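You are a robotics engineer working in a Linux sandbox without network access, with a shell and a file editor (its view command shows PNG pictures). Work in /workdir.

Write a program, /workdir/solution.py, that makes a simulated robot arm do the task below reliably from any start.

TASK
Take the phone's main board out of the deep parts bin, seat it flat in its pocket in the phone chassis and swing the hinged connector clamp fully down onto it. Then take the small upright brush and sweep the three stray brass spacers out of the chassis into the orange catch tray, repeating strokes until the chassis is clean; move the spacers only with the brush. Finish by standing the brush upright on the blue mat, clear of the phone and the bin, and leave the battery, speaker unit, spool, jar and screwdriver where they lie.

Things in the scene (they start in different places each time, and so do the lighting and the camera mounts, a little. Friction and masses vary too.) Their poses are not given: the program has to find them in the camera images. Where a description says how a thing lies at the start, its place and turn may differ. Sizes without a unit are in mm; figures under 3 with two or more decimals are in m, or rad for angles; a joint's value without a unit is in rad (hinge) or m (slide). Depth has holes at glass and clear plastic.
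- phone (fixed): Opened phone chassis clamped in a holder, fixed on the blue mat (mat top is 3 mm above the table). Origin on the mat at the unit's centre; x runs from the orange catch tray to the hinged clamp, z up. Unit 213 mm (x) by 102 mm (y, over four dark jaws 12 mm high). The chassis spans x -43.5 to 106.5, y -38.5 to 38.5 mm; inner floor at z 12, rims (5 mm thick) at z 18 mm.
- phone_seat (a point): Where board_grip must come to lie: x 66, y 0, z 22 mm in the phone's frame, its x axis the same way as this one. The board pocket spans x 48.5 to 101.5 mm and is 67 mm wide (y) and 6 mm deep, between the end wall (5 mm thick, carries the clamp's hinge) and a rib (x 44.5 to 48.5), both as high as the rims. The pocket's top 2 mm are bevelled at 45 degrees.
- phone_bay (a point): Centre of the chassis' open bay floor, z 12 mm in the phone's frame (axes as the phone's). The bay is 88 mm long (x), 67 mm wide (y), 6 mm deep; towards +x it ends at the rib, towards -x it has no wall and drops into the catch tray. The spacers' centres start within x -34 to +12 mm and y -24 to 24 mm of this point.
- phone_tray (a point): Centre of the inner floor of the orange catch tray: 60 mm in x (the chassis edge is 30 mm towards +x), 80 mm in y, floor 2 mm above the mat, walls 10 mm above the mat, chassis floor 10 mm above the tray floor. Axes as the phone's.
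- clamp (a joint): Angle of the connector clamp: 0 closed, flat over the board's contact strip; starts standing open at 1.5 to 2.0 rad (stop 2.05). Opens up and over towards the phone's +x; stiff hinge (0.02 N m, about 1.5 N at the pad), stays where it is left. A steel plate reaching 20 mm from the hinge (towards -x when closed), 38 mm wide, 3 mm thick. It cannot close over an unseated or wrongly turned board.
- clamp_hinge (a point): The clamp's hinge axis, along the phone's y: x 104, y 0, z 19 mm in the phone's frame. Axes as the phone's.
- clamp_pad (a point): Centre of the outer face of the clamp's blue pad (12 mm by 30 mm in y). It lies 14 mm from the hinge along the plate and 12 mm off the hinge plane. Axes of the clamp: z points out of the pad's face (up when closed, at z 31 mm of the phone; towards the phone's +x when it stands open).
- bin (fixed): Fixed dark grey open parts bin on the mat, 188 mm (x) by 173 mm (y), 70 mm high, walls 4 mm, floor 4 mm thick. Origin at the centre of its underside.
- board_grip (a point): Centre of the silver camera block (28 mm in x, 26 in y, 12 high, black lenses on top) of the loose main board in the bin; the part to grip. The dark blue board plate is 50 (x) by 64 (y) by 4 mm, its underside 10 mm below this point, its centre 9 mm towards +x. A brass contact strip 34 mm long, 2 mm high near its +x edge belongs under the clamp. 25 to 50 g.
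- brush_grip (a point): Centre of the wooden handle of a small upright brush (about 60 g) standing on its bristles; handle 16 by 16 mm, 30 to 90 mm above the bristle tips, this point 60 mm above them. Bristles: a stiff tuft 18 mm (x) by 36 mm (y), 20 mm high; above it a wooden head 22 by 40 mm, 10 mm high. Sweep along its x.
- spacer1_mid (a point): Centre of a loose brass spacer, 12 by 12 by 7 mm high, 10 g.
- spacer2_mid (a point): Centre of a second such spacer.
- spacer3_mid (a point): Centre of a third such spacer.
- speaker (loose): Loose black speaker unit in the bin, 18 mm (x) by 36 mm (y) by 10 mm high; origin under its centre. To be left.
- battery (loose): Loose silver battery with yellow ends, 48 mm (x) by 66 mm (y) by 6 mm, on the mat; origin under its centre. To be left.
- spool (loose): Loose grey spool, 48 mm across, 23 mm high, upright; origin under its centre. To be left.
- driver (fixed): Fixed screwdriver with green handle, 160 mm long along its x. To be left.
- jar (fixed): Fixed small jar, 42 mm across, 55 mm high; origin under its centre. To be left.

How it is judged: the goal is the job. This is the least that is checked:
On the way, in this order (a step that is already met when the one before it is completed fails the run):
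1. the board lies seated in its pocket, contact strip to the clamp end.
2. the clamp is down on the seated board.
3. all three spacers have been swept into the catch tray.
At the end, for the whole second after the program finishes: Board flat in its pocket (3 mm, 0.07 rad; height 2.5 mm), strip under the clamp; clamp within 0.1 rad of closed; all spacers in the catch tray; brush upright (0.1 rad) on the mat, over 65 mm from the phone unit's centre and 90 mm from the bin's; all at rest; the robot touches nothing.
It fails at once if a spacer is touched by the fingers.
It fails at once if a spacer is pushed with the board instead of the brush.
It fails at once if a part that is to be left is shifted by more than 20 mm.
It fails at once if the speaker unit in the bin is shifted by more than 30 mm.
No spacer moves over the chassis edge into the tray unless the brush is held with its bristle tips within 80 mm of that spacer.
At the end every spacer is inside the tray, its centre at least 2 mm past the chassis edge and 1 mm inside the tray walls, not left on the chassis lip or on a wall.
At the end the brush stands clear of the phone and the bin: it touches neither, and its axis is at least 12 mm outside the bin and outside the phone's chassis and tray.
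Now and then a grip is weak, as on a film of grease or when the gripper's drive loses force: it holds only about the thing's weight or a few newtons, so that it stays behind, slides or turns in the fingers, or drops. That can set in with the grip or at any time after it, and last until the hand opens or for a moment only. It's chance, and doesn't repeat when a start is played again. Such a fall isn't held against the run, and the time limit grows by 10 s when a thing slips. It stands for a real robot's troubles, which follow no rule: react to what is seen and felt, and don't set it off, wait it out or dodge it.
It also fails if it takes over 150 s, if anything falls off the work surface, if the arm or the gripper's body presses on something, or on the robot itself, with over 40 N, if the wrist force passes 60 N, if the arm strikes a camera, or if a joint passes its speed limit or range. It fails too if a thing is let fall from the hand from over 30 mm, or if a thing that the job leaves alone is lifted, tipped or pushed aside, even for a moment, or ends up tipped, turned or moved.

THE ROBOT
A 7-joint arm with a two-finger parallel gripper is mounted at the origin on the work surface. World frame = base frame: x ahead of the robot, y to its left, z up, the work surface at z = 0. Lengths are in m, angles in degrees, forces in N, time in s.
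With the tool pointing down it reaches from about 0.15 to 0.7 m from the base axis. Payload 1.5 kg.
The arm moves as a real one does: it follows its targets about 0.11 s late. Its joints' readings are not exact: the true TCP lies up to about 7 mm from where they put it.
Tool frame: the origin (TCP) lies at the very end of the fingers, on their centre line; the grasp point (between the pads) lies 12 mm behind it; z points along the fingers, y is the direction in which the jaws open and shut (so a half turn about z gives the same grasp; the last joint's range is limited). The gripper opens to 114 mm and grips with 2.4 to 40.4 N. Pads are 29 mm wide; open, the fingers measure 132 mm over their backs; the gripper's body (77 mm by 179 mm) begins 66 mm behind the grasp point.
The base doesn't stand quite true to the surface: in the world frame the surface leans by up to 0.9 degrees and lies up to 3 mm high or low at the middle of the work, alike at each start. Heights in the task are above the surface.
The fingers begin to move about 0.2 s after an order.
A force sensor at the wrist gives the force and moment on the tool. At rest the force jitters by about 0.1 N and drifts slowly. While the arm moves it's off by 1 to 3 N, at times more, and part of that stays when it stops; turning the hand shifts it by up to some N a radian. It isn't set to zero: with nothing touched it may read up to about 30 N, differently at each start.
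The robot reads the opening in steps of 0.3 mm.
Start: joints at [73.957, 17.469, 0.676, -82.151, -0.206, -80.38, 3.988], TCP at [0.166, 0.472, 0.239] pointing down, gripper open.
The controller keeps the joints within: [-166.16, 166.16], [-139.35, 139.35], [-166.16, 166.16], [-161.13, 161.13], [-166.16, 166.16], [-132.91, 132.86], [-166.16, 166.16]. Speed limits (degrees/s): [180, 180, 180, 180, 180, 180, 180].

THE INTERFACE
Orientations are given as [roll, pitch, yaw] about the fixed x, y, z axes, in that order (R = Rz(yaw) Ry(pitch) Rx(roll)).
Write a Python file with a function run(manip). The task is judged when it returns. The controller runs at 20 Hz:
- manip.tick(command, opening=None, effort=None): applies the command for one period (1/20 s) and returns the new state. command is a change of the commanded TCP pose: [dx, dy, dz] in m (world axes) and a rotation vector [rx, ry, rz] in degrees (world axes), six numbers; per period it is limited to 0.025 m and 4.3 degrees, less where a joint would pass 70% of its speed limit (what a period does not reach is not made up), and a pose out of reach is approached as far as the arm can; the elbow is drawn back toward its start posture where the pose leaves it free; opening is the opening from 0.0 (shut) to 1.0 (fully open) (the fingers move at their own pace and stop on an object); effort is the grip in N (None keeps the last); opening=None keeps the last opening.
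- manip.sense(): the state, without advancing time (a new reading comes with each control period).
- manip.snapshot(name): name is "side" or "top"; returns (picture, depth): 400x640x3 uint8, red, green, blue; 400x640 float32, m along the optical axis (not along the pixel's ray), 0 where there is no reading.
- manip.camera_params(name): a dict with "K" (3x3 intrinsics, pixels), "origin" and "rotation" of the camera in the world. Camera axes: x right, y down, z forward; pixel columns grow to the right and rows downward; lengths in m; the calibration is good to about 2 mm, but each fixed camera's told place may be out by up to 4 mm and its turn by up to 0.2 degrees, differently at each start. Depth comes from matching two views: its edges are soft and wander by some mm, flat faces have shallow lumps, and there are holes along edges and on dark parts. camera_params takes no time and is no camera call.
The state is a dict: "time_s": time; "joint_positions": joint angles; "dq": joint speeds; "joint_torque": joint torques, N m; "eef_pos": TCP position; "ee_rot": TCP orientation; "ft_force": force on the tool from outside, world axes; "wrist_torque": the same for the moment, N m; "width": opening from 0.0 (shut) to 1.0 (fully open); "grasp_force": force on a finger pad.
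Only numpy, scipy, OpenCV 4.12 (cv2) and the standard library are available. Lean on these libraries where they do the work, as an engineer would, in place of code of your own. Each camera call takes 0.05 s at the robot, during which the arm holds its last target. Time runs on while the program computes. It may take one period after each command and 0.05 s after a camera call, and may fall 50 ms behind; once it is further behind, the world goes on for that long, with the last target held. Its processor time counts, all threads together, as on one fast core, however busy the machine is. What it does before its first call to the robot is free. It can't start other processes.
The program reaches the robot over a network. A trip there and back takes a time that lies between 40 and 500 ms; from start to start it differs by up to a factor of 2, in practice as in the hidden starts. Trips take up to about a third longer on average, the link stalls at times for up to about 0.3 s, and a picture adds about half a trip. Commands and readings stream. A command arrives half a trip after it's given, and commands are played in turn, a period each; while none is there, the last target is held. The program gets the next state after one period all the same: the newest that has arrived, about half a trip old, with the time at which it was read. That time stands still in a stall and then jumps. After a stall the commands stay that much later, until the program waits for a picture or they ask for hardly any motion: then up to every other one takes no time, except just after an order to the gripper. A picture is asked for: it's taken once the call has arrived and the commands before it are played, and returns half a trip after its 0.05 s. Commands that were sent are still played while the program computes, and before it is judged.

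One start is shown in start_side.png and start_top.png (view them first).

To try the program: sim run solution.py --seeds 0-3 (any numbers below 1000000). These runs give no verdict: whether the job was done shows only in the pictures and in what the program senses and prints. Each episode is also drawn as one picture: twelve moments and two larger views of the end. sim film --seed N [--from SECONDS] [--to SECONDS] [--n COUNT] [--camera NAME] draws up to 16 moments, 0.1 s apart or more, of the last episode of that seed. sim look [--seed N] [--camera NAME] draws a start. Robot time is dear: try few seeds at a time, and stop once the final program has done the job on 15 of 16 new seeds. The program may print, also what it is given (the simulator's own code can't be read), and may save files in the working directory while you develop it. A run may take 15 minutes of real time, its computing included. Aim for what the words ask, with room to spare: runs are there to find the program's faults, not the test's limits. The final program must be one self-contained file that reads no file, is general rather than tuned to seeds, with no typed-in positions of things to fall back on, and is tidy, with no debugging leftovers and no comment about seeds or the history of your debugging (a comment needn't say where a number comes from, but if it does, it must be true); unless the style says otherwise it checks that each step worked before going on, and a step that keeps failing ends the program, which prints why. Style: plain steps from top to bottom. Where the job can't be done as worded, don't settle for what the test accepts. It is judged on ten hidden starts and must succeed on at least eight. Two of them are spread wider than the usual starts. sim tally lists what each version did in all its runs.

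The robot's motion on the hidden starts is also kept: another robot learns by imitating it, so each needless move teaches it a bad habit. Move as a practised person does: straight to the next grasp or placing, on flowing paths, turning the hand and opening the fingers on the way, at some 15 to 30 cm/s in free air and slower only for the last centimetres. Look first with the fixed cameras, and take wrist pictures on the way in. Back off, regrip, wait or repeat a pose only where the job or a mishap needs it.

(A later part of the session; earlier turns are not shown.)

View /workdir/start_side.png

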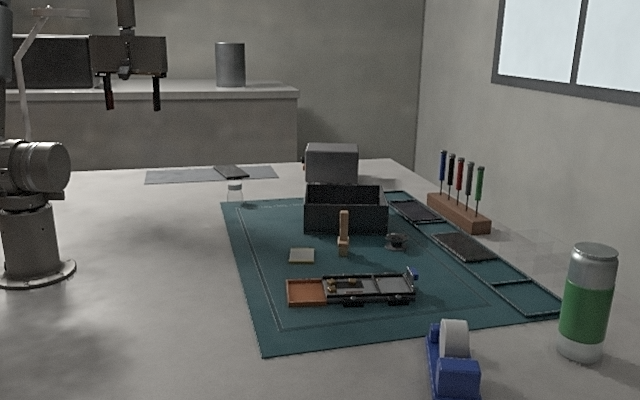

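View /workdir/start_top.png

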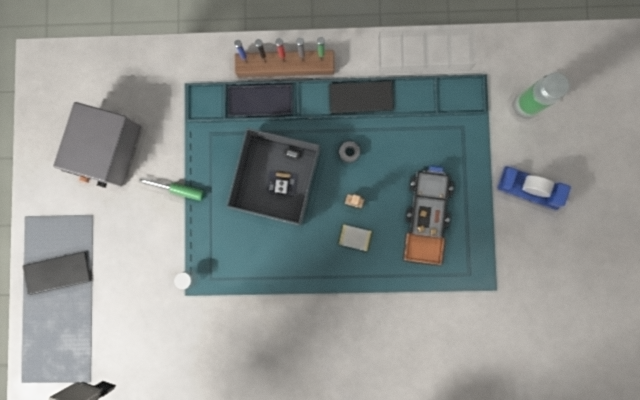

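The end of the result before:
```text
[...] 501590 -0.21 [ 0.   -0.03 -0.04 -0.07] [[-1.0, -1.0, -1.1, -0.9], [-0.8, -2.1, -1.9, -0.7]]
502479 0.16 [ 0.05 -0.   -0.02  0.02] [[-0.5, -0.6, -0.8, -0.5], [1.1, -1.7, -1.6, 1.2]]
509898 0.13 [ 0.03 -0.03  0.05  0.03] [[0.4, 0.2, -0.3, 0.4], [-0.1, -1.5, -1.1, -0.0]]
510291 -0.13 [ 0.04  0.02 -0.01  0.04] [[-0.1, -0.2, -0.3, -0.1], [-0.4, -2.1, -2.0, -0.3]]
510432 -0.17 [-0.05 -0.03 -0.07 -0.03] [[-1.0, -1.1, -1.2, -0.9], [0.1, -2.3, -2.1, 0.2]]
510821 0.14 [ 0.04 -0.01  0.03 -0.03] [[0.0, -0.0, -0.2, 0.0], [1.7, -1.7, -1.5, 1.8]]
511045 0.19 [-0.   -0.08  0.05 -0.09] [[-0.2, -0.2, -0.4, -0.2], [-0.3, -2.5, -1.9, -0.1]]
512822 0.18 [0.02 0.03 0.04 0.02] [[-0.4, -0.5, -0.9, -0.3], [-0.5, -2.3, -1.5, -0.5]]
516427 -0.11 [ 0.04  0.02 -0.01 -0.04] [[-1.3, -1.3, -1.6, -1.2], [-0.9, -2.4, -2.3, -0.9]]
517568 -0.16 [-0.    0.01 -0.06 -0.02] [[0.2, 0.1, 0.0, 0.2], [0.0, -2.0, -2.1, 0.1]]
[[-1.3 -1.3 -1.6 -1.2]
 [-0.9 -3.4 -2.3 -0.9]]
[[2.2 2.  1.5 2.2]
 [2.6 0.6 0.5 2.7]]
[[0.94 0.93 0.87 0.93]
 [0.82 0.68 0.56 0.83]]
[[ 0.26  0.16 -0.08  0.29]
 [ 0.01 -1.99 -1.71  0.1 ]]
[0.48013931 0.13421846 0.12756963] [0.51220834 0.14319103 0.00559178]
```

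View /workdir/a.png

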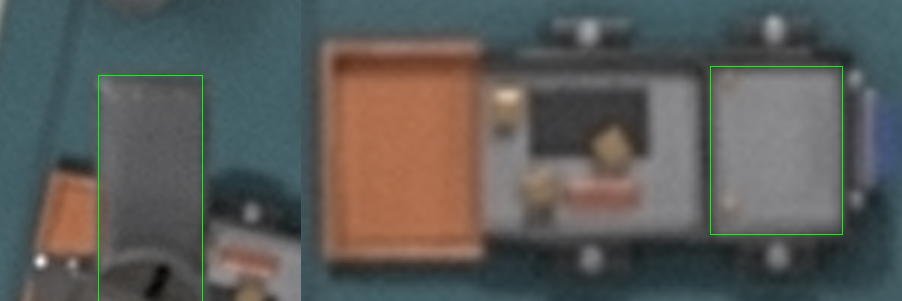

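```bash
cd /workdir && cat -n solution.py | sed -n 1,420p
```

```bash
cd /workdir && cat -n solution.py | sed -n 420,900p
```

```bash
cd /workdir && cat t10.py mk.sh mkf.sh ed.py mo.py pk.py; ls r r_old; sim tally | tail -30
```

```text
     1	"""Seat the phone's main board, close its clamp, sweep the spacers out and park the brush.
     2	
     3	Poses come from fitting box models to the top camera's colour picture. On its way in, the hand is
     4	found in the same way, which gives the offset between that camera and the arm's own readings.
     5	World points are in m; points in a thing's own frame, and heights above the mat, are in mm.
     6	"""
     7	import itertools
     8	
     9	import cv2
    10	import numpy as np
    11	from scipy.optimize import least_squares
    12	from scipy.spatial.transform import Rotation
    13	from scipy.special import expit
    14	
    15	cv2.setNumThreads(1)
    16	
    17	MM = 1e-3
    18	PERIOD = 0.05
    19	START, START_YAW = (0.1657, 0.4717, 0.2385), 70.64  # the pose the controller holds at first
    20	FULL_OPENING = 114.0
    21	SENSOR_LEVER = 0.2  # from the wrist sensor down to the underside of a held board
    22	FAST, BRISK, GENTLE, SLOW = 0.26, 0.16, 0.05, 0.015  # m/s
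    23	STROKE_SPEED = 0.11
    24	TURN_SPEED = 60.0  # degrees/s
    25	TOUCH, KNOCK = 4.0, 18.0  # N
    26	TRIES = 6
    27	
    28	TRAVEL = 112.0  # fingertip height that carries the board over the bin and the brush
    29	BOARD_HOLD = 8.5  # fingertips above the board's underside
    30	BRUSH_HOLD = 42.0  # fingertips above the bristle tips
    31	FLOOR = 12.0  # height of the chassis floor
    32	SEAT_X = 66.0
    33	EDGE_X = -43.5  # where the chassis drops into the tray
    34	
    35	
    36	class Failure(Exception):
    37	    """The job cannot be finished."""
    38	
    39	
    40	class Mishap(Exception):
    41	    """A move went wrong in a way that another try may put right."""
    42	
    43	
    44	class WeakGrip(Mishap):
    45	    """The pads have lost most of their force, but the thing is still between them."""
    46	
    47	
    48	# ---------------------------------------------------------------- geometry
    49	
    50	def mat_z(x, y):
    51	    """The mat's top in the arm's readings: calibrated by touching it with the fingers."""
    52	    return 0.00572 + 0.0017 * (x - 0.5) - 0.0021 * y + 0.0074 * y ** 2
    53	
    54	
    55	def distortion(point):
    56	    """The repeatable part of the camera's place for a point less the arm's, calibrated with the board."""
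    57	    x, y = point[0] - 0.5, point[1]
    58	    return np.array([-4.5 * x - 2.0 * y, 2.5 * x - 10.5 * y, 0]) * MM
    59	
    60	
    61	class Frame:
    62	    """A pose; calling it turns its own points (mm) into world points (m)."""
    63	
    64	    def __init__(self, origin, rotation):
    65	        self.origin, self.rotation = np.asarray(origin, float), rotation
    66	
    67	    def __call__(self, points):
    68	        return self.origin + self.rotation.apply(np.asarray(points, float) * MM)
    69	
    70	    def local(self, points):
    71	        return self.rotation.inv().apply(points - self.origin) / MM
    72	
    73	    @property
    74	    def yaw(self):
    75	        return bearing(self.rotation.apply([1, 0, 0]))
    76	
    77	
    78	def level_frame(x, y, yaw, height=0.0):
    79	    return Frame(at_height((x, y), height), Rotation.from_euler("z", yaw, degrees=True))
    80	
    81	
    82	def at_height(point, height):
    83	    return np.array([point[0], point[1], mat_z(point[0], point[1]) + height * MM])
    84	
    85	
    86	def height_of(point):
    87	    return (point[2] - mat_z(point[0], point[1])) / MM
    88	
    89	
    90	def bearing(vector):
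    91	    return np.degrees(np.arctan2(vector[1], vector[0]))
    92	
    93	
    94	def wrap(angle, period=360.0):
    95	    return (angle + period / 2) % period - period / 2
    96	
    97	
    98	def tool_rotation(yaw, tilt):
    99	    """Fingers down, jaws across the yaw direction, the hand leaning towards it by tilt."""
   100	    return Rotation.from_euler("xyz", [180, tilt, yaw], degrees=True)
   101	
   102	
   103	def box(x0, x1, y0, y1, z0, z1):
   104	    return np.array(list(itertools.product((x0, x1), (y0, y1), (z0, z1))), float)
   105	
   106	
   107	def disc(x, y, radius, z):
   108	    a = np.arange(8) * np.pi / 4
   109	    return np.c_[x + radius * np.cos(a), y + radius * np.sin(a), np.full(8, z)]
   110	
   111	
   112	# Models: convex parts from the bottom up; parts of the same name share a colour.
   113	PHONE = [("tray wall", box(-106.5, -43.5, -43, 43, 0, 10)), ("tray", box(-103.5, -43.5, -40, 40, 10, 10)),
   114	         ("rim", box(-43.5, 106.5, -38.5, 38.5, 0, 18)),
   115	         ("bay", box(-43.5, 44.5, -33.5, 33.5, 15, 15)), ("pocket", box(48.5, 101.5, -33.5, 33.5, 15, 15)),
   116	         ("foil", box(-25, 24.5, -4.8, 23.2, 12, 12)), ("cable", box(-9.5, 20, -24.8, -16.3, 12, 12))]
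   117	BOARD = [("plate", box(-16, 34, -32, 32, 0, 4)),
   118	         ("chip", box(-10, 3, 19, 30, 4, 5)), ("shield", box(8, 20, -28, -16, 4, 5)),
   119	         ("strip", box(24, 31, -17, 17, 4, 6)),
   120	         ("block side", box(-14, 14, -13, 13, 4, 16)), ("block", box(-14, 14, -13, 13, 16, 16)),
   121	         ("lens", disc(-7, 0, 5, 16)), ("lens", disc(7, 0, 5, 16))]
   122	BOARD_COLOURS = {"plate": (38, 38, 48), "chip": (90, 90, 95), "shield": (130, 130, 135),
   123	                 "strip": (125, 105, 70), "block side": (60, 60, 60), "block": (170, 170, 175),
   124	                 "lens": (65, 65, 65), "rest": (55, 55, 58)}
   125	BRUSH = [("head", box(-9, 9, -18, 18, 0, 20)), ("head", box(-11, 11, -20, 20, 20, 30)),
   126	         ("handle", box(-8, 8, -8, 8, 30, 90)), ("top", box(-8, 8, -8, 8, 90, 90))]
   127	HAND = [("side", box(-21, 21, -90, 90, -181, -97)), ("cap", box(-21, 21, -90, 90, -181, -181)),
   128	        ("top", box(-21, 21, -83, 83, -181, -181))]
   129	HAND_BIAS = np.array([1.2, 0.7, 0]) * MM  # how much a sighting of the body overstates the fingertips' offset
   130	HAND_END = box(-36, 36, 55, 106, -181, -181)  # round the end of the body that the wrist leaves in sight
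   131	
   132	
   133	# ---------------------------------------------------------------- seeing
   134	
   135	class View:
   136	    """One picture with its camera model."""
   137	
   138	    def __init__(self, params, picture, depth):
   139	        self.K, self.origin = np.asarray(params["K"]), np.asarray(params["origin"])
   140	        self.R = Rotation.from_euler("xyz", params["rotation"], degrees=True).as_matrix()
   141	        self.picture = picture.astype(np.float32)
   142	        self.red, self.green, self.blue = cv2.split(cv2.GaussianBlur(self.picture, (0, 0), 0.8))
   143	        self.teal = ((np.minimum(self.green, self.blue) > 1.15 * self.red + 3)
   144	                     & (abs(self.green - self.blue) < 0.25 * self.green))
   145	        # Rough heights above the mat, from depth; holes count as low.
   146	        z = depth * self.rays(np.moveaxis(np.indices(depth.shape)[::-1], 0, -1))[..., 2] / MM
   147	        z = np.where(depth > 0, z - np.median(z[self.teal & (depth > 0)]), 0)
   148	        self.heights = cv2.medianBlur(z.astype(np.float32), 3)
   149	
   150	    def project(self, points):
   151	        q = (points - self.origin) @ self.R @ self.K.T
   152	        return q[..., :2] / q[..., 2:]
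   153	
   154	    def rays(self, pixels):
   155	        return np.insert(np.asarray(pixels, float), 2, 1, axis=-1) @ (self.R @ np.linalg.inv(self.K)).T
   156	
   157	    def on_level(self, pixels, height):
   158	        """World points of pixels that show something at this height above the mat."""
   159	        rays = self.rays(pixels)
   160	        return self.origin + rays * (height - height_of(self.origin)) * MM / rays[..., 2:]
   161	
   162	    def region(self, points):
   163	        outline = cv2.convexHull(self.project(points).round().astype(np.int32))
   164	        return cv2.fillConvexPoly(np.zeros(self.teal.shape, np.uint8), outline, 1) > 0
   165	
   166	    def coverage(self, model, frame, pixels):
   167	        """Share of each pixel that each colour of the model covers, and the share left over."""
   168	        shares, rest = {}, np.ones(len(pixels), np.float32)
   169	        for name, corners in model[::-1]:
   170	            hull = cv2.convexHull(self.project(frame(corners)).astype(np.float32))[:, 0]
   171	            edges = np.roll(hull, -1, axis=0) - hull
   172	            normals = np.c_[-edges[:, 1], edges[:, 0]] / np.linalg.norm(edges, axis=1, keepdims=True)
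   173	            inside = normals @ pixels.T - (normals * hull).sum(1, keepdims=True)
   174	            share = expit(inside / 0.5).prod(0) * rest
   175	            shares[name], rest = shares.get(name, 0) + share, rest - share
   176	        return {**shares, "rest": rest}
   177	
   178	
   179	def pixels_of(mask):
   180	    return np.argwhere(mask)[:, ::-1].astype(np.float32)
   181	
   182	
   183	def blobs(mask):
   184	    """The connected parts of a mask, largest first."""
   185	    _, labels, stats, _ = cv2.connectedComponentsWithStats(mask.astype(np.uint8))
   186	    return (labels == 1 + i for i in np.argsort(-stats[1:, cv2.CC_STAT_AREA]))
   187	
   188	
   189	def largest(mask, name):
   190	    blob = next(blobs(mask), None)
   191	    if blob is None:
   192	        raise Failure(f"the {name} is not in sight")
   193	    return blob
   194	
   195	
   196	def morph(mask, operation, size):
   197	    return cv2.morphologyEx(mask.astype(np.uint8), operation, np.ones((size, size))) > 0
   198	
   199	
   200	def rectangle(points):
   201	    """Centre of the rectangle round world points, and the direction of its short side."""
   202	    (x, y), (a, b), angle = cv2.minAreaRect((points[:, :2] / MM).astype(np.float32))
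   203	    return x * MM, y * MM, angle if a < b else angle + 90
   204	
   205	
   206	def light_and_hue(colours, light_weight):
   207	    return colours @ np.array([[light_weight] * 3, [1, -1, 0], [0, 1, -1]]).T
   208	
   209	
   210	def unexplained(columns, values):
   211	    """What the best linear mix of the columns leaves of the values."""
   212	    columns = columns.astype(float)
   213	    gram = columns.T @ columns + 1e-3 * np.eye(columns.shape[1])
   214	    return columns @ np.linalg.solve(gram, columns.T @ values) - values
   215	
   216	
   217	def refine(residual, start):
   218	    def slope(x):
   219	        return np.array([(residual(x + d) - residual(x - d)) / 0.6 for d in 0.3 * np.eye(len(x))]).T
   220	    return least_squares(residual, start, slope, loss="soft_l1", f_scale=6, max_nfev=12, ftol=1e-4)
   221	
   222	
   223	def fit_model(view, model, guess, region):
   224	    """Slide and turn a model on its level to match; returns the share of the picture explained, and the pose."""
   225	    pixels, colours = pixels_of(region), light_and_hue(view.picture[region], 0.33)
   226	
   227	    def frame(x):
   228	        moved = at_height(guess.origin[:2] + x[:2] * MM, height_of(guess.origin))
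   229	        return Frame(moved, Rotation.from_euler("z", x[2], degrees=True) * guess.rotation)
   230	
   231	    def residual(x):
   232	        return unexplained(np.array(list(view.coverage(model, frame(x), pixels).values())).T, colours).ravel()
   233	
   234	    best = refine(residual, np.zeros(3))
   235	    return 1 - np.sum(best.fun ** 2) / np.sum((colours - colours.mean(0)) ** 2), frame(best.x)
   236	
   237	
   238	class Scene:
   239	    """The fixed things as the top camera sees them, and its latest clear view of the loose ones."""
   240	
   241	    def __init__(self, view):
   242	        self.view = view
   243	        self.mat = view.region(view.on_level(pixels_of(largest(view.teal, "mat")), 0))
   244	        tray = largest(self.mat & (view.red > 1.35 * view.green) & (view.green > 1.1 * view.blue), "tray")
   245	        self.tray_redness = np.median(view.red[tray] / view.green[tray])
   246	        self.phone = self.find_phone(tray)
   247	        dark = self.mat & ~view.teal & (view.green < 1.1 * np.median(view.green[self.mat]))
   248	        self.bin = level_frame(*rectangle(view.on_level(pixels_of(largest(morph(dark, cv2.MORPH_OPEN, 9), "bin")), 55)))
   249	
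   250	    def find_phone(self, tray):
   251	        """The tray gives the axis; the chassis lies at the end where the mat is covered."""
   252	        view, covered = self.view, self.mat & ~self.view.teal
   253	        x, y, yaw = rectangle(view.on_level(pixels_of(tray), 10))
   254	        ends = [level_frame(*level_frame(x, y, a)([75, 0, 0])[:2], a) for a in (yaw, yaw + 180)]
   255	        phone = max(ends, key=lambda end: covered[view.region(end(box(-40, 100, -35, 35, 12, 12)))].mean())
   256	        for _ in range(2):
   257	            region = (view.region(phone(box(-113, -46, -50, 50, 10, 10)))
   258	                      | view.region(phone(box(-46, 105, -38, 38, 18, 18))))
   259	            quality, phone = fit_model(view, PHONE, phone, region)
   260	        if quality < 0.55:
   261	            raise Failure("the phone does not look as described")
   262	        return phone
   263	
   264	    def find_board(self, region):
   265	        """Search a region of the picture for the board's face at every turn, then refine."""
   266	        view = self.view
   267	        u, v, w, h = cv2.boundingRect(morph(region, cv2.MORPH_DILATE, 29).astype(np.uint8))
   268	        patch = pixels_of(np.ones((29, 29))) - 14
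   269	        matches = []
   270	        for yaw in range(-180, 180, 12):
   271	            sample = level_frame(*view.origin[:2], yaw)
   272	            shares = view.coverage(BOARD, sample, patch + view.project(sample([9, 0, 12])))
   273	            template = sum(np.outer(shares[name], colour) for name, colour in BOARD_COLOURS.items())
   274	            scores = cv2.matchTemplate(view.picture[v:v + h, u:u + w], np.float32(template.reshape(29, 29, 3)),
   275	                                       cv2.TM_CCOEFF_NORMED)
   276	            _, score, _, corner = cv2.minMaxLoc(scores)
   277	            matches.append((score, yaw, corner))
   278	        score, yaw, corner = max(matches)
   279	        pixel = np.add(corner, (u + 14, v + 14))
   280	        ground = self.ground(view.on_level(pixel, 16))
   281	        centre = level_frame(*view.on_level(pixel, ground + 12)[:2], yaw)
   282	        board = level_frame(*centre([-9, 0, 0])[:2], yaw, ground)
   283	        quality, board = fit_model(view, BOARD, board, view.region(board(box(-19, 36, -31, 31, 4, 16))))
   284	        if score < 0.5 or quality < 0.55:
   285	            raise Failure("the board is nowhere to be seen face up")
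   286	        return board
   287	
   288	    def find_brush(self):
   289	        """The brush's pose, standing or lying: origin at the bristle tips, z along the handle."""
   290	        view = self.view
   291	        wood = (self.mat & (view.red - view.blue > 0.2 * view.green)
   292	                & (view.red > 1.04 * view.green) & (view.red < 0.9 * self.tray_redness * view.green))
   293	        # Brass and the tray's edge have much the same hue, so on the phone colour counts for less than height.
   294	        tall, on_phone = view.heights > 40, view.region(self.phone(box(-112, 107, -48, 48, 10, 10)))
   295	        evidence = np.where(on_phone, 0.3, 1.0) + 3 * tall
   296	        blob = max(itertools.islice(blobs(morph(wood, cv2.MORPH_OPEN, 3)), 8), key=lambda b: evidence[b].sum())
   297	        if evidence[blob].sum() < 75:
   298	            raise Failure("the brush is not in sight")
   299	        if (blob & tall).sum() < 20 and max(cv2.minAreaRect(pixels_of(blob))[1]) > 26:
   300	            return self.lying_brush(blob)
   301	        if (blob & on_phone & tall).any():
   302	            blob = blob & morph(blob & tall, cv2.MORPH_DILATE, 11)
   303	        x, y, yaw = rectangle(view.on_level(pixels_of(blob), 40))
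   304	        fits = [fit_model(view, BRUSH, level_frame(x, y, yaw + turn, self.ground(at_height((x, y), 0))),
   305	                          morph(blob, cv2.MORPH_DILATE, 9)) for turn in (-25, 0, 25)]
   306	        return max(fits, key=lambda fit: fit[0])[1]
   307	
   308	    def lying_brush(self, blob):
   309	        """A fallen brush rests on its head, which is the wider and higher end, and on the tip of its handle."""
   310	        points, heights = self.view.on_level(pixels_of(blob), 20), self.view.heights[blob]
   311	        line = level_frame(*points.mean(0)[:2], bearing(np.linalg.eigh(np.cov(points[:, :2].T))[1][:, 1]))
   312	        along, across, _ = line.local(points).T
   313	        middle = (along.min() + along.max()) / 2
   314	        ends = [along < middle - 18, along > middle + 18]
   315	        head = np.argmax([np.ptp(across[end]) / 2 + np.percentile(heights[end], 75) for end in ends])
   316	        roll, half = (0, 11) if np.ptp(across[ends[head]]) > 28 else (90, 20)
   317	        line = level_frame(*line([middle, 0, 0])[:2], line.yaw + 180 * head)
   318	        at_head, at_tip = self.ground(line([-15, 0, 0])) + half, self.ground(line([42, 0, 0])) + 8
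   319	        slope = (at_head - at_tip) / 60
   320	        rotation = Rotation.from_euler("zyz", [roll, 90 + np.degrees(np.arcsin(slope)), line.yaw], degrees=True)
   321	        return Frame(line([-45, 0, at_head + 30 * slope]), rotation)
   322	
   323	    def find_spacers(self, view):
   324	        """Centres of the brass spots on the bay floor and its lip, in the phone's frame."""
   325	        yellow = (view.green - view.blue) - 0.5 * abs(view.red - view.green)
   326	        bay = view.region(self.phone(box(EDGE_X - 1, 42, -33, 33, 18, 18)))
   327	        least = np.median(yellow[bay]) + 0.045 * np.percentile(view.green[bay], 75)
   328	        peaks = bay & (view.heights < 40) & (yellow > least) & (yellow == cv2.dilate(yellow, np.ones((5, 5))))
   329	        return self.phone.local(view.on_level(pixels_of(peaks), 18))[:, :2]
   330	
   331	    def hand_offset(self, view, tool):
   332	        """Where this view shows the hand, less where the arm reads it."""
   333	        wrist = morph(view.heights > height_of(tool.origin) + 210, cv2.MORPH_DILATE, 5)
   334	        region = view.region(tool(HAND_END)) & ~wrist
   335	        pixels, colours = pixels_of(region), light_and_hue(view.picture[region], 0.15)
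   336	        behind = light_and_hue(cv2.GaussianBlur(self.view.picture, (0, 0), 0.5)[region], 0.15)
   337	        ramp = np.c_[np.ones(len(pixels)), (pixels - pixels.mean(0)) / 15]  # lets the shading vary
   338	
   339	        def residual(x):
   340	            shares = view.coverage(HAND, Frame(tool.origin + np.r_[x, 0] * MM, tool.rotation), pixels)
   341	            hand, rest = shares["top"] + 0.88 * shares["cap"] + 0.8 * shares["side"], shares["rest"]
   342	            own = [hand[:, None] * ramp, np.c_[hand, rest], np.c_[hand, rest]]
   343	            return np.concatenate([unexplained(np.c_[own[c], (rest * behind[:, c])[:, None] * ramp], colours[:, c])
   344	                                   for c in range(3)])
   345	
   346	        start = min(itertools.product(np.arange(-12., 13, 3), repeat=2), key=lambda x: abs(residual(x)).sum())
   347	        offset = refine(residual, start).x
   348	        if abs(offset).max() > 14:
   349	            raise Failure("the camera does not show the hand where the arm reads it")
   350	        return np.r_[offset, 0] * MM
   351	
   352	    def sighting_place(self, start, goal, yaw):
   353	        """A point near the way to goal where the hand is under the camera, its end against bare mat."""
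   354	        view = self.view
   355	        clutter = ~view.teal * np.where(view.green > np.median(view.green[self.mat]), 1.0, 0.3)
   356	        rotation = tool_rotation(yaw, 0)
   357	        # With the camera over the body, the glossy end face stays hidden and the top's edge is sharp.
   358	        camera_over = itertools.product(range(-45, 46, 15), range(-30, 91, 15), [0])
   359	        places = [at_height(view.origin - rotation.apply(point) * MM, TRAVEL + 10) for point in camera_over]
   360	        return min(places, key=lambda place: np.linalg.norm(place - start) + np.linalg.norm(goal - place)
   361	                   + 0.8 * clutter[view.region(Frame(place, rotation)(HAND_END))].mean())
   362	
   363	    def parking_place(self):
   364	        """Open mat just beyond the tray, from where the arm leaves the phone in sight."""
   365	        bare = morph(self.view.teal, cv2.MORPH_CLOSE, 3) & self.mat
   366	        room = cv2.distanceTransform(np.uint8(bare), cv2.DIST_L2, 5) * self.view.origin[2] / self.view.K[0, 0]
   367	        if room.max() < 0.042:
   368	            raise Failure("there is no room on the mat for the brush")
   369	        places = self.view.on_level(pixels_of(room >= 0.042), 0)
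   370	        return at_height(places[np.linalg.norm(places - self.phone([-155, 0, 0]), axis=1).argmin()], 0)
   371	
   372	    def ground(self, point):
   373	        """Height of what a loose thing at this point rests on; in the pocket, half way up the rim."""
   374	        x, y, _ = self.phone.local(point)
   375	        if -106.5 < x < 110 and abs(y) < 42:
   376	            return 2.0 if x < EDGE_X else FLOOR if x < 44.5 else FLOOR + 3
   377	        return 4.0 if self.from_bin(point) < 0 else 0.0
   378	
   379	    def from_bin(self, points):
   380	        """Distance outside the bin's walls, in mm."""
   381	        return abs(self.bin.local(points)[..., :2]).max(-1) - 90
   382	
   383	    def bin_between(self, start, goal):
   384	        return self.from_bin(np.linspace(start, goal, 20)).min() < 32
   385	
   386	
   387	# ---------------------------------------------------------------- moving
   388	
   389	class Arm:
   390	    """Streams smooth paths and watches the forces. Points are given as the top camera sees them."""
   391	
   392	    def __init__(self, manip):
   393	        self.manip = manip
   394	        self.state = manip.sense()
   395	        self.pose = np.array([*START, START_YAW, 0.0])  # commanded x, y, z, yaw, tilt
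   396	        self.rotation = tool_rotation(START_YAW, 0)
   397	        self.on_last_leg = False
   398	        self.offset = np.zeros(3)
   399	        self.loads = []
   400	        self.free_load = np.zeros(6)
   401	        self.held = None  # width of what is held
   402	        self.grip_pose = None
   403	        self.firm = None  # pad force below which the grip counts as weak, while that is watched
   404	        self.needs_firm_grip = False  # otherwise a weakly held thing that is under way goes on to its goal
   405	
   406	    def seen(self, point):
   407	        return point + self.offset + distortion(point)
   408	
   409	    @property
   410	    def tool(self):
   411	        return Frame(self.state["eef_pos"], Rotation.from_euler("xyz", self.state["ee_rot"], degrees=True))
   412	
   413	    @property
   414	    def target(self):
   415	        return self.seen(self.pose[:3])
   416	
   417	    @property
   418	    def reading(self):
   419	        return self.seen(self.state["eef_pos"])
   420
```

```text
   420	
   421	    @property
   422	    def over_grip_place(self):
   423	        return np.linalg.norm(self.pose[:2] - self.grip_pose[:2]) < 20 * MM
   424	
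   425	    @property
   426	    def width(self):
   427	        return self.state["width"] * FULL_OPENING
   428	
   429	    @property
   430	    def load(self):
   431	        """Force and moment from outside, beyond what the sensor has lately read in free motion."""
   432	        return np.median(self.loads[-3:], axis=0) - self.free_load
   433	
   434	    def tick(self, pose=None, opening=None, effort=None):
   435	        pose = self.pose if pose is None else pose
   436	        rotation = tool_rotation(*pose[3:])
   437	        step = np.r_[pose[:3] - self.pose[:3], (rotation * self.rotation.inv()).as_rotvec(degrees=True)]
   438	        self.pose, self.rotation = pose, rotation
   439	        self.state = self.manip.tick(step, None if opening is None else opening / FULL_OPENING, effort)
   440	        self.loads.append(np.r_[self.state["ft_force"], self.state["wrist_torque"]])
   441	
   442	    def wait(self, seconds, until=lambda: False, **gripper):
   443	        """Hold still for at most this long; True if the awaited thing happened."""
   444	        for _ in range(round(seconds / PERIOD)):
   445	            self.tick(**gripper)
   446	            if until():
   447	                return True
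   448	        return False
   449	
   450	    def move(self, *legs, yaw=None, tilt=None, opening=None, until=lambda: False):
   451	        """Flow through legs (point, speed) with rounded corners, turning and opening along the widest leg.
   452	
   453	        True if the awaited thing happened, which ends the move there.
   454	        """
   455	        points = np.array([self.pose[:3]] + [point - self.offset - distortion(point) for point, _ in legs])
   456	        steps = np.diff(points, axis=0)
   457	        times = np.maximum(np.linalg.norm(steps, axis=1) / [speed for _, speed in legs], 1e-3)
   458	        turn = np.array([0 if yaw is None else yaw - self.pose[3], 0 if tilt is None else tilt - self.pose[4]])
   459	        main = np.linalg.norm(steps[:, :2], axis=1).argmax()
   460	        times[main] = max(times[main], np.linalg.norm(turn) / TURN_SPEED)
   461	        corners = np.c_[points, self.pose[3:] + np.outer(np.arange(len(points)) > main, turn)]
   462	        knots = np.r_[0, np.cumsum(times)]
   463	        window = np.hanning(12)[1:-1]
   464	        clock = np.arange(2 - len(window), knots[-1] / PERIOD + len(window)) * PERIOD
   465	        path = [np.convolve(np.interp(clock, knots, axis), window / window.sum(), "valid") for axis in corners.T]
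   466	        for i, pose in enumerate(np.transpose(path)):
   467	            step = pose - self.pose
   468	            self.tick(pose, opening if i * PERIOD >= knots[main] else None)
   469	            self.free_load = np.median(self.loads[-40:], axis=0)
   470	            self.on_last_leg = i * PERIOD >= knots[-2]
   471	            if until():
   472	                return True
   473	            if np.linalg.norm(self.load[:3]) > KNOCK and i * PERIOD > 1.0:  # earlier readings are from before it
   474	                self.ease_off()
   475	                raise Mishap("the hand ran into something")
   476	            trouble = self.grip_trouble()
   477	            if trouble:
   478	                for share in (0.75, 0.5, 0.25):
   479	                    self.tick(self.pose + share * step)
   480	                raise trouble
   481	        return False
   482	
   483	    def grip_trouble(self):
   484	        if self.held and self.width < self.held - 6:
   485	            self.held = self.firm = None
   486	            return Mishap("it slipped out of the fingers")
   487	        if self.firm and self.state["grasp_force"] < self.firm:
   488	            self.firm = None
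   489	            if self.over_grip_place or self.needs_firm_grip:
   490	                return WeakGrip("the grip went weak")
   491	            print("hand: the grip went weak under way; going on")
   492	        return None
   493	
   494	    def press(self, *legs, **turn):
   495	        """Move until something pushes back on the last leg; returns how far above its end (mm), or None."""
   496	        def above():
   497	            return (self.reading[2] - legs[-1][0][2]) / MM
   498	
   499	        def touching():
   500	            return self.on_last_leg and above() < 15 and self.load[2] > TOUCH
   501	
   502	        if not (self.move(*legs, until=touching, **turn) or self.wait(1.8, touching)):
   503	            return None
   504	        gap = above()
   505	        self.ease_off()
   506	        return gap
   507	
   508	    def ease_off(self):
   509	        """Bring the target up to where the hand was stopped, so that the push does not keep growing."""
   510	        rise = np.clip(self.state["eef_pos"][2] - self.pose[2], 0, 20 * MM)
   511	        self.tick(self.pose + [0, 0, rise, 0, 0])
   512	
   513	    def grip(self, thing, width, effort, for_work=False):
   514	        """Close on a thing of this width; returns where the fingertips are from its origin (mm, hand's heading)."""
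   515	        self.wait(2.5, lambda: self.width < width + 1.5, opening=0, effort=effort)
   516	        hold = Frame(thing.origin, Rotation.from_euler("z", self.pose[3], degrees=True)).local(self.reading)
   517	        firm = self.wait(0.8, lambda: self.state["grasp_force"] > 0.7 * effort)
   518	        if abs(self.width - width) > 3:
   519	            raise Mishap(f"the fingers closed to {self.width:.0f} mm, not {width} mm")
   520	        self.held, self.grip_pose, self.needs_firm_grip = width, self.pose, for_work
   521	        if not firm:
   522	            raise WeakGrip("the grip is weak")
   523	        self.firm = 0.4 * effort
   524	        return hold * [1, 0, 1]  # the jaws centre it sideways
   525	
   526	    def put_back(self):
   527	        """Lower what is held to where it was picked up, and let go."""
   528	        self.wait(1.2, lambda: np.linalg.norm(self.reading - self.target) < 3 * MM)
   529	        place, (yaw, tilt) = self.seen(self.grip_pose[:3]), self.grip_pose[3:]
   530	        rise = min(self.target[2] - place[2], 6 * MM)
   531	        self.move((place + [0, 0, rise], 2 * GENTLE), (place, SLOW), yaw=yaw, tilt=tilt)
   532	        self.release()
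   533	
   534	    def release(self):
   535	        """Open, and wait until the fingers have let go."""
   536	        self.held = self.firm = None
   537	        before = self.width
   538	        if 5 < before < 33:
   539	            self.wait(1.5, lambda: self.width > before + 1, opening=38)
   540	
   541	    def look(self):
   542	        view = View(self.manip.camera_params("top"), *self.manip.snapshot("top"))
   543	        self.state = self.manip.sense()
   544	        return view
   545	
   546	    def catch_up(self):
   547	        """In free air: if the arm could not follow some command, go on from where it is."""
   548	        def arrived():
   549	            return (np.linalg.norm(self.reading - self.target) < 2 * MM
   550	                    and (self.tool.rotation * self.rotation.inv()).magnitude() < np.radians(0.7))
   551	
   552	        if not arrived() and not self.wait(1.5, arrived):
   553	            _, tilt, yaw = self.state["ee_rot"]
   554	            self.pose, self.rotation = np.r_[self.state["eef_pos"], yaw, tilt], self.tool.rotation
   555	
   556	
   557	# ---------------------------------------------------------------- the steps
   558	
   559	def sight_hand(arm, scene, board):
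   560	    """On the way to the board, measure the offset between the camera and the arm."""
   561	    yaw = np.clip(board.yaw, -15, 15)
   562	    place = scene.sighting_place(arm.target, board([0, 0, TRAVEL]), yaw)
   563	    near = place + 0.02 * (arm.target - place) / np.linalg.norm(arm.target - place)
   564	    arm.move((near, FAST), (place, GENTLE), yaw=yaw, opening=42)
   565	    arm.wait(0.4)
   566	    view = arm.look()
   567	    arm.offset = scene.hand_offset(view, arm.tool) - distortion(arm.tool.origin) - HAND_BIAS
   568	    print("hand: seen", (arm.offset[:2] / MM).round(1), "mm from its reading")
   569	    arm.catch_up()
   570	
   571	
   572	def stand_back(arm, scene):
   573	    """Let go low down, draw the arm back towards its base, clear of the things, and look."""
   574	    if arm.held and arm.pose[2] > arm.grip_pose[2] + 30 * MM and abs(arm.pose[4]) < 45:
   575	        arm.firm = None
   576	        arm.press((at_height(arm.target, height_of(arm.grip_pose) + scene.ground(arm.target)), GENTLE))
   577	    arm.release()
   578	    here = arm.target
   579	    back = here * min(0.28 / np.linalg.norm(here[:2]), 0.9)
   580	    arm.move((at_height(here, TRAVEL + 10), BRISK), (at_height(back, TRAVEL + 20), FAST),
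   581	             yaw=np.clip(arm.pose[3], -60, 60), tilt=0)
   582	    scene.view = arm.look()
   583	    arm.catch_up()
   584	
   585	
   586	def with_regrips(arm, grip, use):
   587	    """Grip a thing and use it. If the grip goes weak before it has left its place, put it back and grip anew."""
   588	    for _ in range(TRIES):
   589	        try:
   590	            return use(grip())
   591	        except WeakGrip as mishap:
   592	            if not arm.over_grip_place:
   593	                raise
   594	            print(f"hand: {mishap}; gripping anew")
   595	            arm.put_back()
   596	    raise Failure("the grip keeps going weak")
   597	
   598	
   599	def reach_board(arm, board):
   600	    if abs(board.yaw - bearing(board.origin)) > 155:
   601	        raise Failure("the board lies turned further than the wrist can follow")
   602	    arm.move((board([0, 0, TRAVEL]), FAST), (board([0, 0, 30]), BRISK), (board([0, 0, BOARD_HOLD + 5]), GENTLE),
   603	             (board([0, 0, BOARD_HOLD]), 0.012), yaw=board.yaw, opening=42)
   604	
   605	
   606	def insert_board(arm, scene, hold):
   607	    """Carry the board to its pocket and press it in; True if it was felt to reach the floor."""
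   608	    phone, here, shift = scene.phone, arm.target, 0.0
   609	
   610	    def over_seat(height, back=0.0):
   611	        return phone(hold + [SEAT_X + shift - back, 0, height])
   612	
   613	    # It comes down a little short of the seat, to pass the standing clamp.
   614	    lift = TRAVEL if scene.ground(here) < FLOOR else 42 + hold[2]
   615	    above = arm.press((here + [0, 0, 5 * MM], GENTLE), (at_height(here, lift), BRISK),
   616	                      (at_height(over_seat(0, 4), lift), FAST), (over_seat(42, 4), BRISK),
   617	                      (over_seat(24), GENTLE), (over_seat(FLOOR - 1.5), SLOW), yaw=phone.yaw)
   618	    for _ in range(2):
   619	        if above is None or not 3 < above < 12:
   620	            break
   621	        # It stands on a rim: the moment at the wrist tells on which.
   622	        force, moment = phone.rotation.inv().apply(arm.load.reshape(2, 3))
   623	        contact = np.array([-moment[1] - SENSOR_LEVER * force[0], moment[0] - SENSOR_LEVER * force[1]]) / force[2] / MM
   624	        side = (contact + hold[:2] - [9, 0]) / [25, 32]
   625	        away = -np.sign(side) * (abs(side) > 0.7) * [2.0, 3.0]
   626	        print("board: it met a rim; shifting it by", away, "mm")
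   627	        arm.move((at_height(arm.target, 22 + hold[2]), GENTLE))
   628	        shift += away[0]  # lengthwise it may sit off centre in the fingers; sideways the hand itself is off
   629	        arm.offset = arm.offset - phone.rotation.apply([0, away[1] * MM, 0])
   630	        arm.wait(1.0, lambda: arm.load[2] < 1)
   631	        above = arm.press((over_seat(22), SLOW), (over_seat(FLOOR - 1.5), SLOW))
   632	    # Fingers that slid down onto a board standing on a rim would also meet a stop, but higher.
   633	    return above is not None and abs(above - 1.5) < 1.2 and height_of(arm.reading) < 20.8
   634	
   635	
   636	def board_feels_flat(arm, scene):
   637	    """Touch the plate on both sides of the block with the open fingers: seated, its top is 2 mm below the rims."""
   638	    plate = FLOOR + 4
   639	    arm.move((scene.phone([SEAT_X + 3, 0, 24]), GENTLE))
   640	    arm.wait(1.0, lambda: arm.load[2] < 1)
   641	    above = arm.press((scene.phone([SEAT_X + 3, 0, plate - 2]), 0.01))
   642	    return above is not None and abs(above - 2) < 1.2
   643	
   644	
   645	def seat_board(arm, scene, board):
   646	    for _ in range(TRIES):
   647	        try:
   648	            reach_board(arm, board)
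   649	            home = with_regrips(arm, lambda: arm.grip(board, width=26, effort=20),
   650	                                lambda hold: insert_board(arm, scene, hold))
   651	            arm.release()
   652	            # The height at which it stopped only counts if it was picked from a flat floor.
   653	            if (home and height_of(board.origin) < 5) or board_feels_flat(arm, scene):
   654	                print("board: seated")
   655	                return
   656	            print("board: it does not lie flat in its pocket")
   657	        except Mishap as mishap:
   658	            print("board:", mishap)
   659	        stand_back(arm, scene)
   660	        board = scene.find_board(scene.mat)
   661	    raise Failure("the board could not be seated")
   662	
   663	
   664	def close_clamp(arm, scene):
   665	    """With shut fingers, push the pad round the hinge and press it down."""
   666	    phone, here = scene.phone, arm.target
   667	
   668	    def edge(x, z):
   669	        """The fingertips' centre when their leading edge is at (x, z) from the hinge."""
   670	        return phone([104 + x + 14.5, 0, 19 + z])
   671	
   672	    def on_pad(angle):
   673	        along = 17 - 1.5 * angle
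   674	        return edge(12 * np.sin(angle) - along * np.cos(angle), 12 * np.cos(angle) + along * np.sin(angle))
   675	
   676	    arc = [(on_pad(angle), 0.04) for angle in np.linspace(1.8, 0.3, 9)]
   677	    arm.move((at_height(here, max(50, height_of(here))), 2 * GENTLE), (edge(28, 33), 0.2), (edge(28, 11), 0.08),
   678	             *arc, (on_pad(0) - [0, 0, 2 * MM], SLOW), yaw=phone.yaw, opening=0)
   679	    pressed = arm.wait(3.0, lambda: arm.load[2] > 0.8 * TOUCH and abs(arm.reading[2] - on_pad(0)[2]) < 0.9 * MM)
   680	    gap = (arm.reading[2] - on_pad(0)[2]) / MM
   681	    print(f"clamp: its pad is {gap:.1f} mm from closed, pressed with {arm.load[2]:.1f} N")
   682	    if not pressed:
   683	        arm.move((at_height(arm.target, TRAVEL), BRISK))
   684	        raise Failure("the clamp would not close")
   685	
   686	
   687	def reach_brush(arm, brush):
   688	    here, reach = arm.target, bearing(brush.origin)
   689	    arm.move((here + [0, 0, 4 * MM], GENTLE), (at_height(here, max(TRAVEL - 5, height_of(here))), 0.2),
   690	             (brush([0, 0, TRAVEL]), FAST), (brush([0, 0, BRUSH_HOLD + 12]), BRISK), (brush([0, 0, BRUSH_HOLD]), 0.04),
   691	             yaw=reach + wrap(brush.yaw - reach, 180), opening=38)
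   692	
   693	
   694	def sweep(arm, scene, spacers, hold):
   695	    """One stroke if the brush spans all the spacers, else one along each wall."""
   696	    phone, here = scene.phone, arm.target
   697	    left, right = spacers[:, 1].max(), spacers[:, 1].min()
   698	    lanes = [np.clip((left + right) / 2, -11.5, 11.5)] if left - right < 22 else [11.5, -11.5]
   699	    if phone.local(here)[1] < 0:
   700	        lanes.reverse()
   701	    behind = min(spacers[:, 0].max() + 25, 33.5)
   702	
   703	    def tips(x, y, z):
   704	        return phone(hold + [x, y, z])
   705	
   706	    def pressing():
   707	        return arm.load[2] > 1.8 * TOUCH and scene.ground(arm.reading) >= FLOOR
   708	
   709	    # The first lift is long enough for the fingers to come clear of a brush that stays behind.
   710	    high = 85 if scene.bin_between(here, tips(behind, 0, 0)) else 75
   711	    lift = [(here + [0, 0, 4 * MM], GENTLE), (at_height(here, high + hold[2]), BRISK)]
   712	    for lane in lanes:
   713	        # The tuft dips in well clear of the rim, then moves out to its lane. The arm sags about 2 mm in a stroke.
   714	        entry = np.clip(lane, -7.5, 7.5)
   715	        if arm.move(*lift, (tips(behind, entry, high), 0.2), (tips(behind, entry, 24), 0.13),
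   716	                    (tips(behind, entry, FLOOR + 3.8), 0.022), (tips(behind - 14, lane, FLOOR + 4.7), 0.07),
   717	                    (tips(EDGE_X - 8, lane, FLOOR + 3.5), STROKE_SPEED), yaw=phone.yaw, until=pressing):
   718	            raise Mishap("the bristles came down on something")
   719	        high = 32
   720	        lift = [(tips(EDGE_X - 8, lane, high), STROKE_SPEED)]
   721	
   722	
   723	def park_brush(arm, scene, hold, high=45):
   724	    """Set the bristles down on open mat, still holding the handle."""
   725	    place, here = scene.parking_place(), arm.target
   726	    level = hold[2] + (85 if scene.bin_between(here, place) else high)
   727	    arm.move((at_height(here, level), BRISK), (at_height(place, level), 0.2),
   728	             (at_height(place, hold[2] + 8), 2 * GENTLE), (at_height(place, hold[2]), SLOW))
   729	
   730	
   731	def sweep_and_park(arm, scene, spacers, hold):
   732	    """Sweep until the bay looks clean from the parking place, and leave the brush standing there."""
   733	    for _ in range(3):
   734	        try:
   735	            if len(spacers):
   736	                sweep(arm, scene, spacers, hold)
   737	        except Mishap:
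   738	            if arm.held and not arm.over_grip_place:
   739	                arm.firm = None
   740	                park_brush(arm, scene, hold, high=75)
   741	            raise
   742	        arm.needs_firm_grip = False
   743	        park_brush(arm, scene, hold)
   744	        spacers = scene.find_spacers(arm.look())
   745	        print("brush:", len(spacers), "spacers are left in the chassis")
   746	        if not len(spacers) or not arm.firm:
   747	            return
   748	        arm.needs_firm_grip = True
   749	
   750	
   751	def use_brush(arm, scene, brush, spacers):
   752	    reach_brush(arm, brush)
   753	    with_regrips(arm, lambda: arm.grip(brush, width=16, effort=16, for_work=True),
   754	                 lambda hold: sweep_and_park(arm, scene, spacers, hold))
   755	
   756	
   757	def right_brush(arm, scene, brush):
   758	    """Take a fallen brush with the hand leaning over its handle, swing it upright and set it down."""
   759	    axis, reach, place = brush.rotation.apply([0, 0, 1]), bearing(brush.origin), scene.parking_place()
   760	    yaw = reach + wrap(bearing(axis) - reach, 180)
   761	    way = np.sign(np.cos(np.radians(yaw - bearing(axis))))
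   762	    lean, swing = 30 * way, -way * np.degrees(np.arccos(axis[2]))
   763	    # Upright, the hand lies far over: let it point across the arm's reach, its body away from the bin.
   764	    heading = bearing(place) + 90 * way * np.sign(wrap(bearing(scene.bin.origin) - bearing(place)))
   765	
   766	    def stand_up(hold):
   767	        standing = place + Rotation.from_euler("yz", [swing, heading], degrees=True).apply(hold) * MM
   768	        arm.press((at_height(arm.target, 135), BRISK), (standing + [0, 0, 75 * MM], BRISK),
   769	                  (standing + [0, 0, 10 * MM], 2 * GENTLE), (standing - [0, 0, 4 * MM], SLOW),
   770	                  yaw=heading, tilt=lean + swing)
   771	
   772	    handle = brush([0, 0, 62])
   773	    handle = at_height(handle, max(height_of(handle) - 4, scene.ground(handle) + 10))
   774	    arm.move((at_height(handle, TRAVEL + 10), FAST), (handle + [0, 0, 40 * MM], BRISK), yaw=yaw, tilt=lean, opening=36)
   775	    arm.catch_up()
   776	    if np.linalg.norm((arm.target - handle)[:2]) > 15 * MM:
   777	        raise Failure("the fallen brush is out of reach")
   778	    arm.press((handle + [0, 0, 14 * MM], GENTLE), (handle, SLOW), yaw=yaw, tilt=lean)
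   779	    with_regrips(arm, lambda: arm.grip(brush, width=16, effort=25), stand_up)
   780	
   781	
   782	def is_upright(brush):
   783	    return brush.rotation.apply([0, 0, 1])[2] > 0.9
   784	
   785	
   786	def is_parked(scene, brush):
   787	    x, y, _ = scene.phone.local(brush.origin)
   788	    u, v = scene.view.project(brush.origin).round().astype(int)
   789	    return (is_upright(brush) and scene.mat[v, u] and scene.from_bin(brush.origin) > 25
   790	            and (abs(x) > 106.5 + 22 or abs(y) > 51 + 22))
   791	
   792	
   793	def clean_chassis(arm, scene):
   794	    brush, spacers = scene.find_brush(), scene.find_spacers(scene.view)
   795	    if not len(spacers):
   796	        raise Failure("no spacers are to be seen in the chassis")
   797	    for _ in range(TRIES):
   798	        try:
   799	            if is_upright(brush):
   800	                use_brush(arm, scene, brush, spacers)
   801	            else:
   802	                print("brush: it has fallen over")
   803	                right_brush(arm, scene, brush)
   804	        except Mishap as mishap:
   805	            print("brush:", mishap)
   806	        stand_back(arm, scene)
   807	        brush, spacers = scene.find_brush(), scene.find_spacers(scene.view)
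   808	        if is_parked(scene, brush) and not len(spacers):
   809	            return
   810	    raise Failure("the chassis could not be swept clean and the brush parked")
   811	
   812	
   813	def check_phone(scene):
   814	    view, phone = scene.view, scene.phone
   815	    seat = Frame(phone([SEAT_X, 0, FLOOR]), phone.rotation)
   816	    quality, board = fit_model(view, BOARD, seat, view.region(seat(box(-17, 15, -31, 31, 4, 16))))
   817	    x, y, _ = seat.local(board.origin)
   818	    print(f"board: seen {x:.1f} mm, {y:.1f} mm and {wrap(board.yaw - phone.yaw):.1f} degrees from its seat")
   819	    if quality < 0.55 or max(abs(x), abs(y)) > 3:
   820	        raise Failure("the board is not seen in its seat")
   821	    pad = view.region(phone(box(87, 93, -10, 10, 31, 31)))
   822	    if np.median(view.blue[pad] / view.red[pad]) < 1.25:
   823	        raise Failure("the clamp's blue pad is not seen over the board")
   824	
   825	
   826	def run(manip):
   827	    try:
   828	        arm = Arm(manip)
   829	        scene = Scene(arm.look())
   830	        board = scene.find_board(scene.view.region(scene.bin(box(-90, 90, -90, 90, 0, 0))))
   831	        sight_hand(arm, scene, board)
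   832	        seat_board(arm, scene, board)
   833	        close_clamp(arm, scene)
   834	        clean_chassis(arm, scene)
   835	        check_phone(scene)
   836	        print("done: board seated, clamp down, chassis clean, brush parked")
   837	    except (Failure, Mishap) as reason:
   838	        print("stopped:", reason)
```

```text
from an import *
import glob,solution
np.set_printoptions(suppress=True,linewidth=200)
def variant(S,V,k):
    ph=S.phone
    if k==0: return ph
    for _ in range(2):
        R=lambda *b:V.region(ph(box(*b)))
        if k==1: reg=R(-113,-46,-50,50,10,10)|R(-46,105,-28,28,15,15)
        if k==2: reg=R(-113,-46,-50,50,10,10)&~R(-100,-46,-39,39,10,10)|R(-46,105,-28,28,15,15)
        if k==3: reg=R(-113,-46,-50,50,10,10)|R(-46,105,-38,38,18,18)|R(22,53,-45,45,18,18)
        q,ph=fit_model(V,PHONE,ph,reg)
    return ph
out=[]
for f in sorted(glob.glob('r_old/*')):
    r=pickle.load(open(f,'rb'));V=[View(r['p'][k],*x) for k,x,s in r['shots']];S=Scene(V[0]);E=V[-2]
    sh=[cv2.phaseCorrelate(V[0].green[20:110,150:500].copy(),v.green[20:110,150:500].copy(),cv2.createHanningWindow((350,90),5))[0] for v in (V[1],E)]
    pad=E.region(S.phone(box(87,93,-10,10,31,31)))
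    if np.median(E.blue[pad]/E.red[pad])<1.25: continue
    seat=Frame(S.phone([66,0,12]),S.phone.rotation);q,b=fit_model(E,BOARD,seat,E.region(seat(box(-17,15,-31,31,4,16))))
    o=[variant(S,V[0],k).local(b.origin)[:2]-[66,0] for k in range(4)];out.append(o)
    print(f[6:12],round(S.phone.origin[1],2),np.round(sh,2).ravel(),np.round(o,1).T.tolist())
out=np.array(out);print(out.min(0).T.round(1),out.max(0).T.round(1),out.std(0).T.round(2),out.mean(0).T.round(2),sep='\n')
r=loadr(510821);S=r['S'];T=tool(r['shots'][1][2]);o=S.hand_offset(r['V'][1],T);a=rect(r['V'][1],Frame(T.origin+o,T.rotation),-60,60,0,120,-181,.4);cv2.rectangle(a,(98,75),(202,301),(0,255,0));x=rect(r['V'][0],S.phone,-115,125,-60,60,15,.4);cv2.rectangle(x,(409,66),(541,234),(0,255,0));print(T.origin,S.phone.origin)
cv2.imwrite('a.png',np.hstack([a,x])[...,::-1])
#!/bin/bash
# development copy of the solution that records everything it is given
cat solution.py > dev.py; cat >> dev.py <<'F'

import pickle, builtins, traceback
_run = run
def run(manip):
    global print
    rec = dict(ticks=[], shots=[], p={n: manip.camera_params(n) for n in ("top", "side")})
    print = lambda *a: builtins.print("%.1f" % manip.sense()["time_s"], *a)
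    class M:
        sense = staticmethod(manip.sense); camera_params = staticmethod(manip.camera_params)
        def tick(s, c, o=None, e=None):
            st = manip.tick(c, o, e); rec["ticks"].append((c, o, e, st)); return st
        def snapshot(s, n):
            r = manip.snapshot(n); rec["shots"].append((n, r, manip.sense())); return r
    try:
        _run(M())
        M().snapshot("side")
    finally:
        name = "/workdir/r/%d.pkl" % (rec["p"]["top"]["origin"][0] * 1e6)
        builtins.print(name); pickle.dump(rec, open(name, "wb"))
F
./mk.sh; cat dev.py > fault.py; cat >> fault.py <<F

MODE = "$1"
_tick = Arm.tick
fired = [0]
def tick(self, pose=None, opening=None, effort=None):
    want = {"brush": 16, "board": 26}.get(MODE)
    if want and self.held == want and not fired[0] and np.linalg.norm(self.pose[:2] - self.grip_pose[:2]) > ${2:-0.03}:
        fired[0] = 1; print("INJECT")
    if 1 <= fired[0] <= 8:
        opening = want + 4 if fired[0] < 8 else 0
        if fired[0] == 1: self.firm = None
        fired[0] += 1
    _tick(self, pose, opening, effort)
Arm.tick = tick
if MODE == "rim": HAND_BIAS = HAND_BIAS + [0, $2 * MM, 0]
F
class Ed:
    def __enter__(s): s.s=open('/workdir/solution.py').read(); return s.rep
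    def rep(s,a,b):
        assert s.s.count(a)==1,(a,s.s.count(a)); s.s=s.s.replace(a,b)
    def __exit__(s,t,*a):
        if t is None: open('/workdir/solution.py','w').write(s.s)
from an import *
np.set_printoptions(suppress=True)
def mo(n,t0,t1,st=2):
  r=loadr(n);S=r['S'];t=tool(r['shots'][1][2]);o=S.hand_offset(r['V'][1],t)-distortion(t.origin)-HAND_BIAS
  T=[s for *_,s in r['ticks'] if t0<s['time_s']<t1];R=S.phone.rotation.inv()
  F=R.apply([s['ft_force'] for s in T]);M=R.apply([s['wrist_torque'] for s in T]);F-=F[:5].mean(0);M-=M[:5].mean(0)
  for s,f,m in list(zip(T,F,M))[::st]: print(round(s['time_s'],2),S.phone.local(s['eef_pos']+o+distortion(s['eef_pos'])).round(1),f.round(1),(m*1e3).round(),(np.array([-m[1]-.2*f[0],m[0]-.2*f[1]])/max(f[2],1)*1e3).round(),round(s['width']*114,1))
  print()
if __name__=='__main__':
  mo(490857,12.0,13.6);mo(490857,15,16.2);mo(490857,17.6,18.8);mo(510821,11.7,13.6);mo(510821,15,16.2);mo(486674,11.0,12.4); mo(510291,11.8,13.1)
from an import *
import glob,os
np.set_printoptions(suppress=True)
rows=[]
for f in sorted(glob.glob('r/*'),key=os.path.getmtime):
    n=f[2:-4]
    if sys.argv[1:] and n not in sys.argv: continue
    r=loadr(n);S=r['S'];T=[s for *_,s in r['ticks']];F=np.array([s['ft_force'] for s in T])
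    from scipy.ndimage import median_filter
    D=F-median_filter(F,(81,1));m=np.linalg.norm(D,axis=1);t=tool(r['shots'][1][2]);o=S.hand_offset(r['V'][1],t)-distortion(t.origin)-HAND_BIAS
    print(n)
    for i in range(len(T)):
        if m[i]>4.5 and m[i]==m[max(0,i-12):i+12].max(): print('  ',round(T[i]['time_s'],1),S.phone.local(T[i]['eef_pos']+o+distortion(T[i]['eef_pos'])).round(1),S.phone.rotation.inv().apply(D[i]).round(1),round(T[i]['width']*114))
    V=r['V'];c=V[-1].project(S.phone([-40,0,25]))
    rows.append(np.hstack([rect(V[-2],S.phone,-190,125,-60,60,15,.6),cv2.resize(cv2.getRectSubPix(V[-1].picture,(180,75),tuple(c)).astype('u1'),(482,201),interpolation=cv2.INTER_CUBIC)]))
if len(rows)%2: rows.append(rows[0]*0)
cv2.imwrite('a.png',np.hstack([np.vstack(rows[::2]),np.vstack(rows[1::2])])[...,::-1])
r:
484157.pkl
486674.pkl
490857.pkl
498602.pkl
501382.pkl
501590.pkl
510291.pkl
510821.pkl
511045.pkl

r_old:
476703.pkl
479512.pkl
480186.pkl
484157.pkl
484819.pkl
486590.pkl
486674.pkl
487598.pkl
488370.pkl
489208.pkl
490857.pkl
494396.pkl
498602.pkl
499069.pkl
501382.pkl
501590.pkl
502479.pkl
509898.pkl
510291.pkl
510432.pkl
510821.pkl
511045.pkl
512822.pkl
515193.pkl
516427.pkl
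517568.pkl
versions 1-4: 12 runs
version 5, dev.py: 8 runs, on seeds 2-9; peak wrist force 28 N, highest fall 2 mm, largest shift of a thing to be left alone 0 mm
version 6, dev.py: 6 runs, on seeds 5,7,9-12; peak wrist force 15 N, highest fall 2 mm, largest shift of a thing to be left alone 0 mm
version 7, cal.py: 2 runs, on seeds 7,10; peak wrist force 5 N, highest fall 0 mm, largest shift of a thing to be left alone 0 mm
version 8, dev.py: 6 runs, on seeds 5,7,9-12; peak wrist force 14 N, highest fall 2 mm, largest shift of a thing to be left alone 0 mm
version 9, fault.py: 3 runs, on seeds 13-15; peak wrist force 24 N, highest fall 54 mm, largest shift of a thing to be left alone 3 mm
version 10, fault.py: 1 runs, on seeds 16; peak wrist force 6 N, highest fall 1 mm, largest shift of a thing to be left alone 0 mm
version 11, fault.py: 2 runs, on seeds 17-18; peak wrist force 54 N, highest fall 69 mm, largest shift of a thing to be left alone 1 mm
version 12, fault.py: 2 runs, on seeds 13-14; peak wrist force 12 N, highest fall 54 mm, largest shift of a thing to be left alone 0 mm
version 13, fault.py: 1 runs, on seeds 16; peak wrist force 17 N, highest fall 0 mm, largest shift of a thing to be left alone 0 mm
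version 14, fault.py: 1 runs, on seeds 18; peak wrist force 10 N, highest fall 79 mm, largest shift of a thing to be left alone 0 mm
version 15, fault.py: 1 runs, on seeds 16; peak wrist force 17 N, highest fall 3 mm, largest shift of a thing to be left alone 0 mm
version 16, dev.py: 8 runs, on seeds 18-25; peak wrist force 14 N, highest fall 2 mm, largest shift of a thing to be left alone 0 mm
The program as it stands hasn't run.
```

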